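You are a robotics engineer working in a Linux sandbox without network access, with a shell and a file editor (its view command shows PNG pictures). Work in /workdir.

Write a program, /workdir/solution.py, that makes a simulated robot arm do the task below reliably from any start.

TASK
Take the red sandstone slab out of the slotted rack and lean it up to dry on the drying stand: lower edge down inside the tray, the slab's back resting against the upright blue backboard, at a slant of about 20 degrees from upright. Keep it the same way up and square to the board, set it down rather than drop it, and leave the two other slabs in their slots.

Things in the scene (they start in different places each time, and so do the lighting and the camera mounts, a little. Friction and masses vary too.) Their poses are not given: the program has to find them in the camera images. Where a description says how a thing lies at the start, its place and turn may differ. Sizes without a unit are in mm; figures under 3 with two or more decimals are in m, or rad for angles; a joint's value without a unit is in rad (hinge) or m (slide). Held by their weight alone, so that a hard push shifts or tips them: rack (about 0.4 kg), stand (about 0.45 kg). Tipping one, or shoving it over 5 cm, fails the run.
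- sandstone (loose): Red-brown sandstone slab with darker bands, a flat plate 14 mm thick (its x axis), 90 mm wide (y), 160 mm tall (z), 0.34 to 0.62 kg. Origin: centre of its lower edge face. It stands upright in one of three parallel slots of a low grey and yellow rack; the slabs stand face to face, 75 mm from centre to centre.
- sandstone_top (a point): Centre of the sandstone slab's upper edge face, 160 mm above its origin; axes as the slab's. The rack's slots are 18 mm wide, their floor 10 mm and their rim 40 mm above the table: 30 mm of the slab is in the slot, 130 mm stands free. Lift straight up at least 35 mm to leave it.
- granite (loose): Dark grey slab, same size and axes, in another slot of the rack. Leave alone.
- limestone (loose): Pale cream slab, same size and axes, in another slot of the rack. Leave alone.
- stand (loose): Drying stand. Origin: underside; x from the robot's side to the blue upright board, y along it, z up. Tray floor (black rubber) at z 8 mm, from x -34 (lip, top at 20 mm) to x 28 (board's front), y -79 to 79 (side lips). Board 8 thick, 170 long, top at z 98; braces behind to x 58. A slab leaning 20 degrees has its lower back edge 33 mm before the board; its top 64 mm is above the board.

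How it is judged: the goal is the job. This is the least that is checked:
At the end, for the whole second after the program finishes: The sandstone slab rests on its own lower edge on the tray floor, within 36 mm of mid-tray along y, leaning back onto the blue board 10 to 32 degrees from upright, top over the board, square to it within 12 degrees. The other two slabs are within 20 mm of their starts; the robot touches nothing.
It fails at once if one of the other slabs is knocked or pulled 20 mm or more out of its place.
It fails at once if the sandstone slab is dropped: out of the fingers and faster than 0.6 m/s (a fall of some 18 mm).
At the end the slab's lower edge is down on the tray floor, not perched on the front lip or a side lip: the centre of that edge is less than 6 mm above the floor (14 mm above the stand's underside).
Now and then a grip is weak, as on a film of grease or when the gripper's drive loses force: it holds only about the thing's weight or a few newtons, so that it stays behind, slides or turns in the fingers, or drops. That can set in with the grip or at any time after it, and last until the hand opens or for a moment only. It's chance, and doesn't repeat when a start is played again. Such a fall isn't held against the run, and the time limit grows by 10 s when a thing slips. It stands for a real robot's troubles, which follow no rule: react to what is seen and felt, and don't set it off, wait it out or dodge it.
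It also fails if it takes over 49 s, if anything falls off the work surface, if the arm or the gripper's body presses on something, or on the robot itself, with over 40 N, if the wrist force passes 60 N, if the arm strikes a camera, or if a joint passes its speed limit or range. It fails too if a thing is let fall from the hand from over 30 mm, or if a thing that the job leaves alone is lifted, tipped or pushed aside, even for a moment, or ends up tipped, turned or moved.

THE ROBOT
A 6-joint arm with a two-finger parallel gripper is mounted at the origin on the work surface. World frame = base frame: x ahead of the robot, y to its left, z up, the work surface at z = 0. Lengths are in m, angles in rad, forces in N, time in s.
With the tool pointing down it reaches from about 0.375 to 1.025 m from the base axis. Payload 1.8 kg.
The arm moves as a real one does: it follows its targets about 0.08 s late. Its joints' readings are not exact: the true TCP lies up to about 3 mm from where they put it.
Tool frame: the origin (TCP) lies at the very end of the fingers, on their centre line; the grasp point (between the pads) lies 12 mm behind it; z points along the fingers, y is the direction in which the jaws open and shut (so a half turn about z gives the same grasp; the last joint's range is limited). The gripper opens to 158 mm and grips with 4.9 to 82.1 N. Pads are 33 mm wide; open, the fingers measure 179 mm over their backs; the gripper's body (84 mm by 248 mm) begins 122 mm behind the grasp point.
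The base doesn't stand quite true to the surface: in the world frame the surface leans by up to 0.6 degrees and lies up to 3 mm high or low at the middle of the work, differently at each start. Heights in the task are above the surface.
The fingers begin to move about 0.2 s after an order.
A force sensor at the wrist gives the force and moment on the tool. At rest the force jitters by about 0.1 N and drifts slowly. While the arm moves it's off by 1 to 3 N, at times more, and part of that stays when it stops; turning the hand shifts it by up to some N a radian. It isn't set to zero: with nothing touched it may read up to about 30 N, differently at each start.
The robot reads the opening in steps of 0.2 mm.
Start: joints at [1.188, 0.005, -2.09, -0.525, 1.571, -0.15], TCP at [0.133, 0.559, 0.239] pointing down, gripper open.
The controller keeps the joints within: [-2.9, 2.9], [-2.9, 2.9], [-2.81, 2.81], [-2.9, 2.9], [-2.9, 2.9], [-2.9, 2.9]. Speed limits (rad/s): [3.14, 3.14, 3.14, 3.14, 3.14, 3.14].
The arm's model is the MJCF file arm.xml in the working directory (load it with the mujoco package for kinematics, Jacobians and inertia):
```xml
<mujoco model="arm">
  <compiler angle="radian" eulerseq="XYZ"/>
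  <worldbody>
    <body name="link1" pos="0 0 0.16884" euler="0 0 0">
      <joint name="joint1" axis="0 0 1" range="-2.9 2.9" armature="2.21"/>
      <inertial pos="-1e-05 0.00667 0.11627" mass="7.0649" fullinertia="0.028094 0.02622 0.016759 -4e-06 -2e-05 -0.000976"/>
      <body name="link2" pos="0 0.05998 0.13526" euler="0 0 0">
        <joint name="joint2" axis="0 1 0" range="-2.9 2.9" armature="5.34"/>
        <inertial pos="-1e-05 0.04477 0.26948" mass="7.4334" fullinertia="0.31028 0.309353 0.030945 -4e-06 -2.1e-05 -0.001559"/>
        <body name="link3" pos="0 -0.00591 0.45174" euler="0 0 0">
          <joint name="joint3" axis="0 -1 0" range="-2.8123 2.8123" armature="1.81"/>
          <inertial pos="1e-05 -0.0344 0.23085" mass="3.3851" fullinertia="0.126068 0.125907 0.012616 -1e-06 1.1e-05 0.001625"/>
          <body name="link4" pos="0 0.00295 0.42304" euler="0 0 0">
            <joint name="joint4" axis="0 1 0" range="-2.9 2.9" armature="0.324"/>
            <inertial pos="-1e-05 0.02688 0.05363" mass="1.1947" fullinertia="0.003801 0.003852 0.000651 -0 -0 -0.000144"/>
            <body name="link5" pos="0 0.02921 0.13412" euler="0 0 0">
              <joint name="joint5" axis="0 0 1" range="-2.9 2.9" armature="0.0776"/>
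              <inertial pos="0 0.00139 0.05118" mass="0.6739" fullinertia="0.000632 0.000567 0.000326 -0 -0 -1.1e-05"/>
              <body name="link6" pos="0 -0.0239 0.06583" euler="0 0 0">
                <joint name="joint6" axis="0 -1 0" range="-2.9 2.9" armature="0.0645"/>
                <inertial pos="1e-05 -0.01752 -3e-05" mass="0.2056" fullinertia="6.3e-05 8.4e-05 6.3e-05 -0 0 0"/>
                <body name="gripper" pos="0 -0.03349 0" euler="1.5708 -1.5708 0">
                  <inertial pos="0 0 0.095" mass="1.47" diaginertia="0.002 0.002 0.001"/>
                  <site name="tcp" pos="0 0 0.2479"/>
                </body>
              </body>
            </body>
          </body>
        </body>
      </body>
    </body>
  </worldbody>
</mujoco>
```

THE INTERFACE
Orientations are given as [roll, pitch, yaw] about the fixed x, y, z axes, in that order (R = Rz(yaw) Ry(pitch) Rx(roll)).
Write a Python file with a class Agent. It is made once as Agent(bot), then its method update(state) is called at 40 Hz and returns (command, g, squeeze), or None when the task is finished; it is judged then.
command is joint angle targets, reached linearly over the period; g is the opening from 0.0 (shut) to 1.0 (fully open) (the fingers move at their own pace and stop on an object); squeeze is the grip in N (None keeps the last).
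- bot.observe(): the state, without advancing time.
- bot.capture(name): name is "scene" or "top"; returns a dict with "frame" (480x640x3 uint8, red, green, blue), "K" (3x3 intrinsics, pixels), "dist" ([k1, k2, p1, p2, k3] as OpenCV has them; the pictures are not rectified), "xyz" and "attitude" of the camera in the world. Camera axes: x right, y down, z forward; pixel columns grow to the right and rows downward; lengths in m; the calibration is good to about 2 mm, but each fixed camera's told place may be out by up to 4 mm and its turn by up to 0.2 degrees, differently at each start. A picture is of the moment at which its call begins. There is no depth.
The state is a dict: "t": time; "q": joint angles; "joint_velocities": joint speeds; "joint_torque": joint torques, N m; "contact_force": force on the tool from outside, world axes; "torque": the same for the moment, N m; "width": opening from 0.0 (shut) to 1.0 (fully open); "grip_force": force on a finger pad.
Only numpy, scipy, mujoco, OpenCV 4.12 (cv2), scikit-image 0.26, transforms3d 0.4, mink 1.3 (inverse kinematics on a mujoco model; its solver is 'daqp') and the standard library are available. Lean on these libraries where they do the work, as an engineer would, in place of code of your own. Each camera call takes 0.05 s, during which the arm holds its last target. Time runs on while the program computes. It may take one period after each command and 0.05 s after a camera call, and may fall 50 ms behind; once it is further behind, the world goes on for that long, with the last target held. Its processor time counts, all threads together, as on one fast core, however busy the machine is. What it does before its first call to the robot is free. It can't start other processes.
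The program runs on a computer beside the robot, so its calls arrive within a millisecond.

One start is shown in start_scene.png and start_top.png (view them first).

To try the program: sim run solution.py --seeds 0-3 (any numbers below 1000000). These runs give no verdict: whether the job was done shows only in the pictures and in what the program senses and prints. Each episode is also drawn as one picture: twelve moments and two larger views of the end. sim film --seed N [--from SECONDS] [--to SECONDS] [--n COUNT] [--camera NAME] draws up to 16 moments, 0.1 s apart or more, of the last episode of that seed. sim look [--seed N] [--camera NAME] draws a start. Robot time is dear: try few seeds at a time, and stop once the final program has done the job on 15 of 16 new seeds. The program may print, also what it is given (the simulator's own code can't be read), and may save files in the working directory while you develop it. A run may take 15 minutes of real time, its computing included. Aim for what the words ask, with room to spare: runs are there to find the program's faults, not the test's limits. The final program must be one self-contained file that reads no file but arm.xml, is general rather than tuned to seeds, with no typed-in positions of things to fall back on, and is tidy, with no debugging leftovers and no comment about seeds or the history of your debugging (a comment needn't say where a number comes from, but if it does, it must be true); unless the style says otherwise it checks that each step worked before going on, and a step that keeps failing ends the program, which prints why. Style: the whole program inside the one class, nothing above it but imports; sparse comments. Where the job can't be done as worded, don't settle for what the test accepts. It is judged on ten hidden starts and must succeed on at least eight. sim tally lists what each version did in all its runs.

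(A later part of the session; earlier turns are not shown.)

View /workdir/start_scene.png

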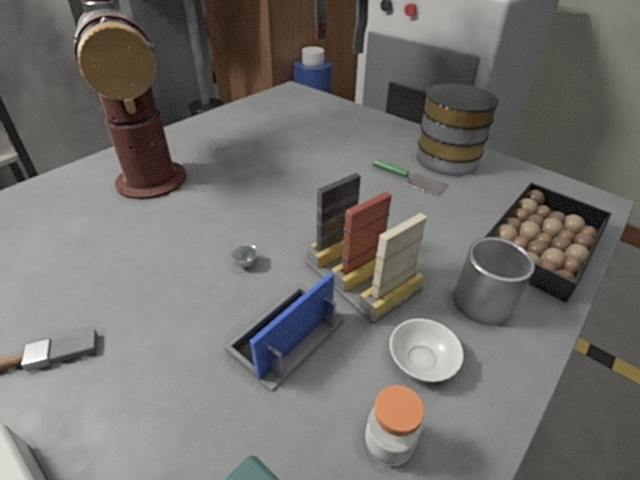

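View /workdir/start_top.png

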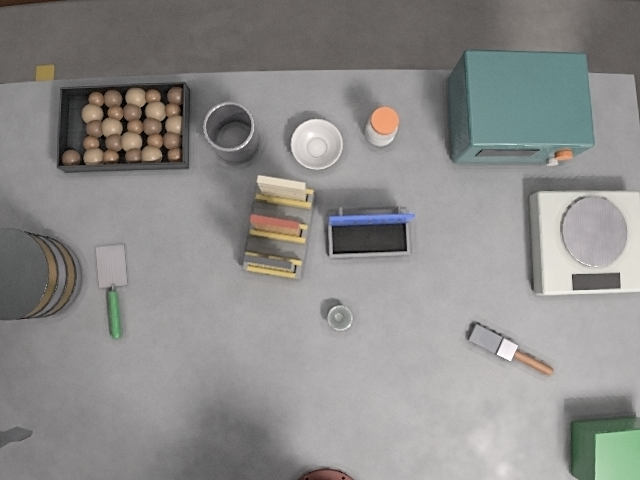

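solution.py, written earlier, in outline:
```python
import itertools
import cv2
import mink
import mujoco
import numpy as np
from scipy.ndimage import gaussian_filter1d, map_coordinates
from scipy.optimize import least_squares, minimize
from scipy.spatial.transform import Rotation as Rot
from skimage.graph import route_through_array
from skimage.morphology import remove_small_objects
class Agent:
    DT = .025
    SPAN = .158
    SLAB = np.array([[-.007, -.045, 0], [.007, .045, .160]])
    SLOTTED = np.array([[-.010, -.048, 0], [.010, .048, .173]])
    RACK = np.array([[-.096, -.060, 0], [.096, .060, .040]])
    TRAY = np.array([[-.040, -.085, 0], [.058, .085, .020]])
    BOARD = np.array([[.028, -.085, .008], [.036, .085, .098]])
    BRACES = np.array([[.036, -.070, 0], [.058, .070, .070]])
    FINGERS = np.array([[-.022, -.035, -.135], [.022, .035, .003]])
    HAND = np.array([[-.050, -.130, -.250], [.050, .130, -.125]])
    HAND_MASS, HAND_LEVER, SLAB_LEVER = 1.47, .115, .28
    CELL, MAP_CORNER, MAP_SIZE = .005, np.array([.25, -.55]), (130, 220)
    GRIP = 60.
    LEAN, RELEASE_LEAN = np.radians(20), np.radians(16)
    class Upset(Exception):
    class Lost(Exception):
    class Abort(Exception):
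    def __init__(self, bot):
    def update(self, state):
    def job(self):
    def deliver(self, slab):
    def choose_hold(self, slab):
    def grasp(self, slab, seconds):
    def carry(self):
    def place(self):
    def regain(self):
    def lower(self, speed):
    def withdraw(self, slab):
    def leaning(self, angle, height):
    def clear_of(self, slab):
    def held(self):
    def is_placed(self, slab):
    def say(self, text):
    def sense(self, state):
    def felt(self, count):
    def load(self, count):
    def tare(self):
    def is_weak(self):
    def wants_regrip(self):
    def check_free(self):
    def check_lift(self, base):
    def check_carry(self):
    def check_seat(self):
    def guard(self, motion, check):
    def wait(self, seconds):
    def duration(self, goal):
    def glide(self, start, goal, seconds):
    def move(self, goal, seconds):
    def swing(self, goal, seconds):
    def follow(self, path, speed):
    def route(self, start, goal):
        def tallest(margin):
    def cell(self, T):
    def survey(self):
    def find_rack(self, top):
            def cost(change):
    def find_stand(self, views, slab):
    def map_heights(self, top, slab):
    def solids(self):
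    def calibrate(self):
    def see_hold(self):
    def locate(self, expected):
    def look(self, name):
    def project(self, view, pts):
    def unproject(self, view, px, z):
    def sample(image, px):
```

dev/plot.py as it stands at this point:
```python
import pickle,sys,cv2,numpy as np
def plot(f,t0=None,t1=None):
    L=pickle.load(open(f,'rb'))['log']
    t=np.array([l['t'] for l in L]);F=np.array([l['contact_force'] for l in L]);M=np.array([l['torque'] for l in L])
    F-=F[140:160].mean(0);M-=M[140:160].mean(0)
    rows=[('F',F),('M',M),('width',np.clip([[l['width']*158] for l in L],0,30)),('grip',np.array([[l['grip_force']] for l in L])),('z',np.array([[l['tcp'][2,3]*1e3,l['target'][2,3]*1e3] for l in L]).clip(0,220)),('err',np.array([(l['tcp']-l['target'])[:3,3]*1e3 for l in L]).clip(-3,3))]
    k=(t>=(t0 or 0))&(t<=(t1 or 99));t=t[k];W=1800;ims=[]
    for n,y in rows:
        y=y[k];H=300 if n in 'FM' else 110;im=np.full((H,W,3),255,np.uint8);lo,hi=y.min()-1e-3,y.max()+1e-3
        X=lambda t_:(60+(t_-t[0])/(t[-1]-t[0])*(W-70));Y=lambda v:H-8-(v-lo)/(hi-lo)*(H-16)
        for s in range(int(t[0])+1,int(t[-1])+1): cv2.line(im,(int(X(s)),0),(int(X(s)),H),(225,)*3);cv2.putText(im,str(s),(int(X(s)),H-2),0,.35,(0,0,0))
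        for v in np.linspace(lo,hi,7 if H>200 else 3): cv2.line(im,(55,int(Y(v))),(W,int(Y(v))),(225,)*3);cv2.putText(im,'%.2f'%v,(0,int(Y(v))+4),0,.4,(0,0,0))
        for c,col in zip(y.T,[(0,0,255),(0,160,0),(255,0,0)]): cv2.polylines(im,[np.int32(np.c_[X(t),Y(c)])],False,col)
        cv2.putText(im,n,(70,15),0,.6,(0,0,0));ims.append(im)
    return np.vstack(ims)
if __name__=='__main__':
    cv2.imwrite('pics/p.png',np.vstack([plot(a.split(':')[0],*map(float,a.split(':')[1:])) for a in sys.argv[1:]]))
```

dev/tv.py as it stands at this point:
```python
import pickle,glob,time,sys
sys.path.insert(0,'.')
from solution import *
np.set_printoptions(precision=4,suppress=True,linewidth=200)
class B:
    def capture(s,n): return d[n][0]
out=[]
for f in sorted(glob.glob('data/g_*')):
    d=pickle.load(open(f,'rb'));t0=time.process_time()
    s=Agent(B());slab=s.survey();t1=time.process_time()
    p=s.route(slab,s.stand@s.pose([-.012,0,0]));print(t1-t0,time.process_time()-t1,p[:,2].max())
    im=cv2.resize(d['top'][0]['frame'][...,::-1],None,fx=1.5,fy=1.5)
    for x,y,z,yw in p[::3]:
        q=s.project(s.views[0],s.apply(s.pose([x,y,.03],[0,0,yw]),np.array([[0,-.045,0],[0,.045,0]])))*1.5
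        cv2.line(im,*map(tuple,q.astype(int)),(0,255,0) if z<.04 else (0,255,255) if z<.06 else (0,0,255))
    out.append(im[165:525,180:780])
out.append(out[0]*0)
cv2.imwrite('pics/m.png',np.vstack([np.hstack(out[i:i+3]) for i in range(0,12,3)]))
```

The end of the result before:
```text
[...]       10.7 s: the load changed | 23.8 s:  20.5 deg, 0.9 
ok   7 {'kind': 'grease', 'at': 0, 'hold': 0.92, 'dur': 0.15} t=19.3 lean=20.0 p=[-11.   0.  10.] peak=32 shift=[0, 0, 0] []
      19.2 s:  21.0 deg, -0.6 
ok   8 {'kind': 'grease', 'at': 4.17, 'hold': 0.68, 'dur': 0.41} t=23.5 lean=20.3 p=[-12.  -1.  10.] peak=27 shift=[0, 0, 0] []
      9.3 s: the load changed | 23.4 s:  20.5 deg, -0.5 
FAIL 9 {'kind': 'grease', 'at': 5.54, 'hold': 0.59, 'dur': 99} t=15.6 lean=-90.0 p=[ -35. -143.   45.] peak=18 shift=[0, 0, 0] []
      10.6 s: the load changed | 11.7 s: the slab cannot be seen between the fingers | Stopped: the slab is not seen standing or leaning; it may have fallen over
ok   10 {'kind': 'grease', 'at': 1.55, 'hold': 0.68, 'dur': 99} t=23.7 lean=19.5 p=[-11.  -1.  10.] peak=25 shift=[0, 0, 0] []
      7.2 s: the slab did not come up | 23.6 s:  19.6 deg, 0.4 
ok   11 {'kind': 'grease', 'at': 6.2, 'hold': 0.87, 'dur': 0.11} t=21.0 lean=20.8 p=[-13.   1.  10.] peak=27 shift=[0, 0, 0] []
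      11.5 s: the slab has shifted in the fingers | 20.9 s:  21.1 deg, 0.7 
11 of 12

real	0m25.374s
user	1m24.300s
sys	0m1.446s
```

```bash
cd /workdir; cat > dev/logtail.py <<'E'


import pickle, time
_Base = Agent
class _Bot:
    def __init__(s, bot, f): s.bot, s.f, s.t = bot, f, 0
    def observe(s): return s.bot.observe()
    def capture(s, n):
        r = s.bot.capture(n); pickle.dump(('shot', (s.t, n, r)), s.f); return r
class Agent(_Base):
    def __init__(self, bot):
        name = '/workdir/data/s_%d.pkl' % (time.time() * 1000); print(name)
        self.f = open(name, 'wb', buffering=0); _Base.__init__(self, _Bot(bot, self.f))
    def fit(self, *a, **k):
        r = _Base.fit(self, *a, **k)
        d = np.linalg.inv(a[3]) @ r[0]
        print('  fit %.1f' % self.state['t'], a[1], (d[:3, 3] * 1e3).round(1), np.degrees(self.turn_of(d)).round(1), r[1].round(2)); return r
    def update(self, state):
        self.bot.t = state['t']
        r = _Base.update(self, state)
        pickle.dump(('log', dict(state, target=self.target, tcp=self.tool, cmd=r, felt=self.felt(1), mass=self.mass)), self.f)
        return r
E
cat >> dev/plot.py <<'E'
E
python - <<'E'
s=open('/workdir/dev/plot.py').read()
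s=s.replace("def plot(","""def load(f):
    o={'log':[],'shot':[]};h=open(f,'rb')
    try:
        while 1:k,v=pickle.load(h);o[k].append(v)
    except Exception:return o
def plot(""").replace("pickle.load(open(f,'rb'))['log']","load(f)['log']").replace("    F-=F[140:160].mean(0);M-=M[140:160].mean(0)\n","    F=np.array([l['felt'][:3] for l in L]).clip(-10,10);M=np.array([l['felt'][3:] for l in L])\n")
open('/workdir/dev/plot.py','w').write(s)
E
cat solution.py dev/logtail.py > dev/run.py; sim run dev/run.py --seeds 10-13; sim tally | tail -2; python dev/mock.py 'range(12,132)' > dev/mock1.txt; grep -A1 FAIL dev/mock1.txt; tail -1 dev/mock1.txt
```

```text
seed 10: ran (8.8 s, 0.07 s of it while the program computed)
  peaks (forces smoothed over 0.04 s; joint_speed as a share of its limit): {'wrist_N': 4.77, 'joint_speed': 0.33}
  printed:
    /workdir/data/s_1799217968157.pkl
      fit 0.1 red [-0.3  0.8  0.2] [0. 0. 0.] [1.   0.67]
      fit 0.1 blue [ 0.2  3.7 -0.6] [0. 0. 0.] [1.   0.82]
      fit 5.7 red [-2.7  4.6 -1.6] [-0. -0.  0.] [0.58]
      fit 7.1 red [-0.2  0.8  0. ] [ 0.1  0.1 -0. ] [0.42]
      fit 7.1 red [-0.3  1.  14.5] [0.3 0.  0. ] [0.49]
      fit 7.1 red [-0.1  0.2  0.2] [13.9 -0.1 -0. ] [0.46]
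      fit 7.1 red [-0.2  4.  14.4] [-13.8   0.1  -0. ] [0.42]
      fit 7.1 red [-0.1  0.4 -0. ] [-0.4  0.   0. ] [0.48]
      fit 7.1 red [-0.2  0.3  0.3] [14.  -0.1 -0. ] [0.56]
      fit 7.1 red [-0.2  0.5 -0.4] [-14.3   0.1  -0. ] [0.46]
    7.1 s: the slab has shifted in the fingers
      fit 7.5 red [-0.1  0.1  0. ] [0.1 0.  0. ] [0.48]
      fit 7.5 red [-0.1  0.1 -0. ] [ 0. -0.  0.] [0.51]
      fit 7.5 red [-0.1 -0.4 -0.5] [13.9 -0.1 -0. ] [0.47]
      fit 7.5 red [-0.2  0.3 -0.2] [-14.1   0.1  -0. ] [0.56]
      fit 7.5 red [-0.1  0.2  0.6] [-0.1 -0.   0. ] [0.53]
      fit 7.5 red [-0.1 -0.2  0.1] [14.  -0.1  0. ] [0.57]
      fit 7.5 red [-0.2  0.9  0.8] [-14.   0.  -0.] [0.47]
    Stopped: no support was felt under the slab
seed 11: ran (21.37 s, 0.15 s of it while the program computed)
  peaks (forces smoothed over 0.04 s; joint_speed as a share of its limit): {'wrist_N': 6.62, 'joint_speed': 0.55}
  printed:
    /workdir/data/s_1799217968406.pkl
      fit 0.1 red [-0.5 -0.3 -1.7] [0.  0.  0.1] [0.77 0.95]
      fit 0.1 blue [ 1.4 -2.8 -2.4] [0.  0.  0.7] [1.   0.93]
      fit 5.7 red [-0.4 -1.2 -1.2] [ 0. -0. -0.] [0.85]
      fit 7.1 red [-0.1  0.1  3. ] [-2.  -0.2  0. ] [0.81]
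      fit 7.1 red [-0.2  1.6 15.2] [-1.6 -0.  -0. ] [0.83]
      fit 7.1 red [-0.2 -2.2 15.9] [11.8 -0.3  0. ] [0.83]
      fit 7.1 red [-0.2  5.5 11.8] [-14.3   0.3   0. ] [0.76]
      fit 7.1 red [-0.2  2.2 28.8] [-1.7 -0.  -0. ] [0.67]
      fit 7.1 red [-0.2 -3.3 26.3] [12.2 -0.2  0. ] [0.72]
      fit 7.1 red [-0.1  3.1  9.5] [-15.5   0.1   0. ] [0.69]
      fit 12.9 red [-0.5  2.6  0.2] [-0.3  0.1  0. ] [1.]
      fit 20.0 blue [ 0.2  0.1 -0.2] [0. 0. 0.] [1.   0.93]
      fit 20.0 red [-6.3  1.1 -5. ] [ 0.3  3.8 -1.1] [0.94 1.  ]
    20.0 s: slab seen leaning 23.8 deg, -1.1 deg off square, lower edge at (-19, 1, 8) mm on the stand
seed 12: ran (24.49 s, 0.07 s of it while the program computed)
  peaks (forces smoothed over 0.04 s; joint_speed as a share of its limit): {'wrist_N': 7.81, 'joint_speed': 0.65}
  printed:
    /workdir/data/s_1799217968002.pkl
      fit 0.1 red [ 1.6 -1.4 -1.6] [0.  0.  0.1] [1. 1.]
      fit 0.1 blue [ 2.3 -1.6 -1.1] [ 0.   0.  -0.4] [0.95 0.98]
      fit 5.7 red [ 0.5 -1.3  0. ] [-0. -0. -0.] [0.93]
    5.7 s: the grip is weak
      fit 6.0 red [ 0.  -0.3  0.4] [ 0.2  0.  -0. ] [0.94]
      fit 6.8 red [ 0.  -0.4  0.5] [0.2 0.  0. ] [1.]
      fit 11.1 red [-0.1  0.6 -1. ] [ 0.   0.2 -0. ] [0.93]
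      fit 15.6 red [-0.1  2.3 -4.3] [-0.4 -0.1  0. ] [0.98]
      fit 23.1 blue [-0.1  0.8 -0. ] [ 0.   0.  -0.1] [0.92 0.82]
      fit 23.1 red [ 2.6 -1.7 -0.7] [-0.7 -1.5  1.1] [1.  0.9]
    23.1 s: slab seen leaning 18.4 deg, 1.3 deg off square, lower edge at (-9, -3, 9) mm on the stand
seed 13: ran (10.12 s, 0.14 s of it while the program computed)
  peaks (forces smoothed over 0.04 s; joint_speed as a share of its limit): {'wrist_N': 5.55, 'joint_speed': 0.43}
  printed:
    /workdir/data/s_1799217968510.pkl
      fit 0.1 red [-2.3  1.6 -0.2] [0. 0. 0.] [1.   0.88]
      fit 0.1 blue [-2.6 -1.1 -0.5] [0.  0.  0.7] [0.95 0.8 ]
      fit 5.7 red [-0.3  3.6  1.6] [-0.  0. -0.] [0.86]
      fit 7.1 red [-0.3  0.8 -1.9] [-1.9  0.2 -0. ] [0.67]
      fit 7.1 red [-0.3  0.8 12.9] [-1.8  0.2 -0. ] [0.68]
      fit 7.1 red [-0.3 -2.3 12.5] [12.4  0.2 -0. ] [0.68]
      fit 7.1 red [-0.2  0.2 -6.7] [-14.5   0.   -0. ] [0.6]
      fit 7.1 red [-0.2  1.6 -4.5] [-0.3 -0.  -0. ] [0.56]
      fit 7.1 red [-0.2 -2.5 -2.8] [15.2 -0.  -0. ] [0.74]
      fit 7.1 red [-0.2 -2.1 -0.7] [-12.   0.  -0.] [0.71]
    7.1 s: the slab has shifted in the fingers
      fit 7.5 red [-0.2  0.7  0.4] [ 1. -0.  0.] [0.72]
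      fit 7.5 red [-0.2  0.7  6.1] [ 1.3 -0.   0. ] [0.69]
      fit 7.5 red [-0.2 -1.4  6.7] [15.  -0.1  0. ] [0.74]
      fit 7.5 red [-0.1  1.7  0.9] [-12.1   0.    0. ] [0.7]
      fit 7.5 red [-0.1  2.2 -4.9] [ 2.7 -0.   0. ] [0.72]
      fit 7.5 red [-0.1 -0.6  4.4] [15.4 -0.1  0. ] [0.65]
      fit 7.5 red [-0.1  1.6 -7. ] [-10.7  -0.    0. ] [0.61]
    Stopped: no support was felt under the slab
seed 10 drawn, picture: /workdir/pics/film_25_10.png
seed 11 drawn, picture: /workdir/pics/film_25_11.png
seed 12 drawn, picture: /workdir/pics/film_25_12.png
seed 13 drawn, picture: /workdir/pics/film_25_13.png
4 run
version 4, dev/run.py: 4 runs, on seeds 10-13; peak wrist force 8 N, highest fall 0 mm, largest shift of a thing to be left alone 0 mm
The program as it stands hasn't run.
FAIL 13 {'kind': 'grease', 'at': 4.67, 'hold': 0.63, 'dur': 0.11} t=25.5 lean=18.9 p=[-9. -1. 10.] peak=73 shift=[0, 0, 0] []
      9.8 s: the load changed | 25.4 s:  19.3 deg, -0.3 
--
FAIL 15 {'kind': 'drive', 'at': 3.15, 'hold': 0.55, 'dur': 99} t=34.4 lean=90.0 p=[ -7. 278.  45.] peak=18 shift=[0, 0, 0] []
      8.2 s: the load changed | 12.3 s: the fingers did not close on the slab | 16.0 s:  -3.3 deg, 19.0  | 21.4 s: the fingers did not close on the slab | 25.1 s:  -3.3 deg, 19.0  | 30.6 s: the fingers did not close on the slab | 34.3 s:  -3.3 deg, 19.0  | Stopped: the slab is not in place after three tries
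FAIL 16 {'kind': 'grease', 'at': 4.13, 'hold': 0.64, 'dur': 0.08} t=14.1 lean=-90.0 p=[-86. 131.   7.] peak=24 shift=[0, 0, 0] ['DROP']
      9.2 s: the load changed | 10.3 s: the slab cannot be seen between the fingers | Stopped: the slab is not seen standing or leaning; it may have fallen over
--
FAIL 19 {'kind': 'grease', 'at': 4.93, 'hold': 0.69, 'dur': 99} t=33.4 lean=90.0 p=[  4. 153.  45.] peak=19 shift=[0, 0, 0] []
      10.0 s: the load changed | 11.2 s: the slab cannot be seen between the fingers | 14.9 s:  -0.9 deg, -8.8  | 20.4 s: the fingers did not close on the slab | 24.1 s:  -0.9 deg, -8.9  | 29.6 s: the fingers did not close on the slab | 33.3 s:  -0.9 deg, -8.8  | Stopped: the slab is not in place after three tries
--
FAIL 24 {'kind': 'drive', 'at': 7.06, 'hold': 0.78, 'dur': 99} t=24.6 lean=15.4 p=[-14.  -1.  10.] peak=73 shift=[0, 0, 2] []
      12.2 s: the load changed | 18.1 s: the slab has shifted in the fingers | Stopped: the fingers did not open
--
FAIL 34 {'kind': 'drive', 'at': 4.55, 'hold': 0.84, 'dur': 0.1} t=24.6 lean=20.0 p=[-12.  -2.  10.] peak=83 shift=[0, 0, 0] []
      9.5 s: the grip needs renewing | 24.5 s:  20.1 deg, 0.9 
--
FAIL 41 {'kind': 'drive', 'at': 0, 'hold': 0.5, 'dur': 99} t=29.2 lean=-1.7 p=[ 80. 232.  17.] peak=46 shift=[5, 3, 0] []
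      5.8 s: the grip is weak | 11.2 s: the slab has shifted in the fingers | 13.0 s: the slab touched something | 14.3 s: the slab touched something | 15.4 s: the slab touched something | 22.4 s: the slab has shifted in the fingers | 29.2 s: the slab has shifted in the fingers | Stopped: the slab cannot be held securely
--
FAIL 44 {'kind': 'drive', 'at': 7.42, 'hold': 0.77, 'dur': 99} t=32.3 lean=15.2 p=[-11.   0.  10.] peak=85 shift=[0, 0, 13] []
      12.7 s: the slab met something other than the tray floor | 14.9 s: the fingers struck something | 18.6 s:  5.1 deg, -1.1  | 25.9 s: the slab has shifted in the fingers | Stopped: the fingers did not open
--
FAIL 48 {'kind': 'drive', 'at': 3.51, 'hold': 0.41, 'dur': 99} t=31.9 lean=-46.8 p=[   1. -243.   45.] peak=19 shift=[0, 0, 0] []
      8.5 s: the load changed | 9.7 s: the slab cannot be seen between the fingers | 13.4 s:  -2.1 deg, 6.8  | 18.9 s: the fingers did not close on the slab | 22.6 s:  -1.6 deg, 8.0  | 28.1 s: the fingers did not close on the slab | 31.8 s:  -1.5 deg, 8.2  | Stopped: the slab is not in place after three tries
--
FAIL 51 {'kind': 'grease', 'at': 3.9, 'hold': 0.61, 'dur': 99} t=14.0 lean=-90.0 p=[  18. -162.   48.] peak=13 shift=[0, 0, 0] []
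      8.9 s: the load changed | 10.1 s: the slab cannot be seen between the fingers | Stopped: the slab is not seen standing or leaning; it may have fallen over
--
FAIL 53 {'kind': 'grease', 'at': 2.75, 'hold': 0.62, 'dur': 0.26} t=26.9 lean=20.1 p=[-12.   2.  10.] peak=68 shift=[0, 0, 0] []
      7.8 s: the load changed | 10.0 s: the grip needs renewing | 26.8 s:  20.3 deg, -0.2 
--
FAIL 60 {'kind': 'drive', 'at': 3.84, 'hold': 0.81, 'dur': 99} t=28.9 lean=18.6 p=[-10.   1.  10.] peak=87 shift=[0, 0, 0] []
      8.8 s: the grip needs renewing | 13.8 s: the slab has shifted in the fingers | 28.8 s:  18.5 deg, 1.7 
--
FAIL 63 {'kind': 'grease', 'at': 6.36, 'hold': 0.45, 'dur': 0.3} t=16.4 lean=90.0 p=[  -5. -157.   45.] peak=51 shift=[0, 0, 0] []
      11.4 s: the load changed | 12.6 s: the slab cannot be seen between the fingers | Stopped: the slab is not seen standing or leaning; it may have fallen over
--
FAIL 68 {'kind': 'grease', 'at': 7.83, 'hold': 0.44, 'dur': 0.36} t=22.6 lean=21.0 p=[-13.   0.  10.] peak=96 shift=[0, 0, 14] []
      13.1 s: the slab met something other than the tray floor | 17.2 s: the slab is caught | 18.8 s: the fingers struck something | 22.5 s:  21.5 deg, 0.2 
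--
FAIL 78 {'kind': 'drive', 'at': 3.26, 'hold': 0.83, 'dur': 99} t=13.3 lean=90.0 p=[126. 238.   7.] peak=18 shift=[0, 0, 0] ['DROP']
      8.4 s: the load changed | 9.5 s: the slab cannot be seen between the fingers | Stopped: the slab is not seen standing or leaning; it may have fallen over
--
FAIL 80 {'kind': 'drive', 'at': 3.55, 'hold': 0.43, 'dur': 99} t=13.6 lean=-90.0 p=[  4. 209.  18.] peak=21 shift=[0, 0, 0] ['fall(excused)', 'DROP']
      8.6 s: the load changed | 9.7 s: the slab cannot be seen between the fingers | Stopped: the slab is not seen standing or leaning; it may have fallen over
FAIL 81 {'kind': 'drive', 'at': 5.36, 'hold': 0.79, 'dur': 0.49} t=18.3 lean=-90.0 p=[ -10. -127.   45.] peak=20 shift=[0, 0, 0] []
      10.5 s: the load changed | 14.5 s: the fingers did not close on the slab | Stopped: the slab is not seen standing or leaning; it may have fallen over
FAIL 82 {'kind': 'grease', 'at': 3.25, 'hold': 0.51, 'dur': 0.22} t=13.2 lean=100.7 p=[124. 305.  42.] peak=13 shift=[1, 0, 0] []
      8.3 s: the load changed | 9.4 s: the slab cannot be seen between the fingers | Stopped: the slab is not seen standing or leaning; it may have fallen over
FAIL 83 {'kind': 'drive', 'at': 3.21, 'hold': 0.83, 'dur': 0.21} t=13.3 lean=-90.0 p=[-28. 230.  45.] peak=24 shift=[0, 0, 0] []
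      8.3 s: the load changed | 9.4 s: the slab cannot be seen between the fingers | Stopped: the slab is not seen standing or leaning; it may have fallen over
FAIL 84 {'kind': 'grease', 'at': 2.14, 'hold': 0.49, 'dur': 99} t=27.5 lean=-0.4 p=[203. 289.  40.] peak=46 shift=[7, 6, 0] []
      7.2 s: the slab did not come up | 12.9 s: the slab touched something | 14.3 s: the slab touched something | 15.7 s: the slab touched something | 17.0 s: the slab touched something | 24.0 s: the slab has shifted in the fingers | 27.5 s: the grip needs renewing | Stopped: the slab cannot be held securely
--
FAIL 86 {'kind': 'drive', 'at': 5.11, 'hold': 0.97, 'dur': 99} t=15.3 lean=90.0 p=[ 60. 141.   7.] peak=20 shift=[0, 0, 0] ['DROP']
      10.3 s: the load changed | 11.4 s: the slab cannot be seen between the fingers | Stopped: the slab is not seen standing or leaning; it may have fallen over
FAIL 87 {'kind': 'grease', 'at': 3.3, 'hold': 0.39, 'dur': 99} t=13.4 lean=90.0 p=[115. 106.   7.] peak=17 shift=[0, 0, 0] ['DROP']
      8.3 s: the load changed | 9.5 s: the slab cannot be seen between the fingers | Stopped: the slab is not seen standing or leaning; it may have fallen over
--
FAIL 104 {'kind': 'grease', 'at': 4.04, 'hold': 0.79, 'dur': 0.29} t=24.1 lean=19.3 p=[-10.  -1.  10.] peak=72 shift=[0, 0, 0] []
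      9.2 s: the load changed | 24.0 s:  19.7 deg, -0.6 
--
FAIL 108 {'kind': 'drive', 'at': 3.25, 'hold': 0.6, 'dur': 99} t=13.3 lean=90.0 p=[ 58. 211.  45.] peak=19 shift=[0, 0, 0] []
      8.3 s: the load changed | 9.4 s: the slab cannot be seen between the fingers | Stopped: the slab is not seen standing or leaning; it may have fallen over
96 of 120
```

```bash
cd /workdir; cat > dev/inhand.py <<'E'
import sys,glob,time;sys.path[:0]=['.','dev']
from solution import *
from plot import load
np.set_printoptions(precision=2,suppress=True,linewidth=200)
class B:
    def capture(s,n): return s.q.pop(0)
rows=[]
for f in sorted(glob.glob('data/s_*'))[:int(sys.argv[1])]:
    D=load(f);S=D['shot'];L=D['log'];b=B();a=Agent(b);b.q=[S[0][2],S[1][2]];a.sense(L[0]);a.target=a.tool
    slab=a.survey();a.choose_hold(slab);h=a.hold;row=[]
    for t,n,sh in S[2:]:
        if n=='top' or len(row)==3:break
        l=min(L,key=lambda l:abs(l['t']-t));a.tool=l['tcp'];b.q=[sh];a.hold=h;a.slides=0;t0=time.process_time()
        if a.skew is None:a.calibrate();r=a.skew[:3,3]*1e3
        else:r=a.see_hold(),a.slides,getattr(a,'dbg',None)
        print(f[-8:],round(t,1),r,round(time.process_time()-t0,2))
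        b.q=[sh];v=a.look('scene');tool=a.skew@a.tool
        _,px,nrm,outer=a.edges(v,tool@np.linalg.inv(h),a.SLAB,a.solids()+[(tool,a.FINGERS),(tool,a.HAND)])
        sft,fnd=a.match(v,'red',px,nrm,outer,2.5);c=px.mean(0).astype(int);H=80
        im=cv2.resize(cv2.getRectSubPix(np.uint8(np.clip(v['rgb']*1.4,0,255))[...,::-1].copy(),(2*H+1,2*H+1),tuple(map(float,c))),None,fx=3,fy=3)
        for p,o,g in zip(px,outer,fnd&(abs(sft)<1.5)):
            if o:cv2.circle(im,tuple(np.round((p-c+H+.5)*3-.5).astype(int)),1,(0,255,0) if g else (255,0,255),-1)
        row.append(im)
    while len(row)<3:row.append(row[0]*0)
    rows.append(np.hstack(row))
cv2.imwrite('pics/m.png',np.vstack(rows[-4:]))
E
python dev/inhand.py 4; python dev/mock.py film 83 7.9 .1
```

View /workdir/pics/m.png

View /workdir/pics/mock.png

```text
8002.pkl 5.7 [ 0.77 -1.15  0.04] 0.07
8002.pkl 6.0 (np.True_, 0, None) 0.07
8002.pkl 6.8 (np.True_, 0, None) 0.09
8157.pkl 5.7 [-0.72  5.3  -1.62] 0.06
8157.pkl 7.1 (np.True_, 1, None) 0.4
8157.pkl 7.5 (np.True_, 1, None) 0.48
8406.pkl 5.7 [-0.33 -1.2  -1.15] 0.06
8406.pkl 7.1 (np.True_, 0, None) 0.39
8406.pkl 12.9 (np.True_, 0, None) 0.08
8510.pkl 5.7 [-0.12  3.58  1.64] 0.08
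8510.pkl 7.1 (np.True_, 1, None) 0.39
8510.pkl 7.5 (np.True_, 1, None) 0.48
FAIL 83 {'kind': 'drive', 'at': 3.21, 'hold': 0.83, 'dur': 0.21} t=13.3 lean=-90.0 p=[-28. 230.  45.] peak=24 shift=[0, 0, 0] []
      8.3 s: the load changed | 9.4 s: the slab cannot be seen between the fingers | Stopped: the slab is not seen standing or leaning; it may have fallen over
```

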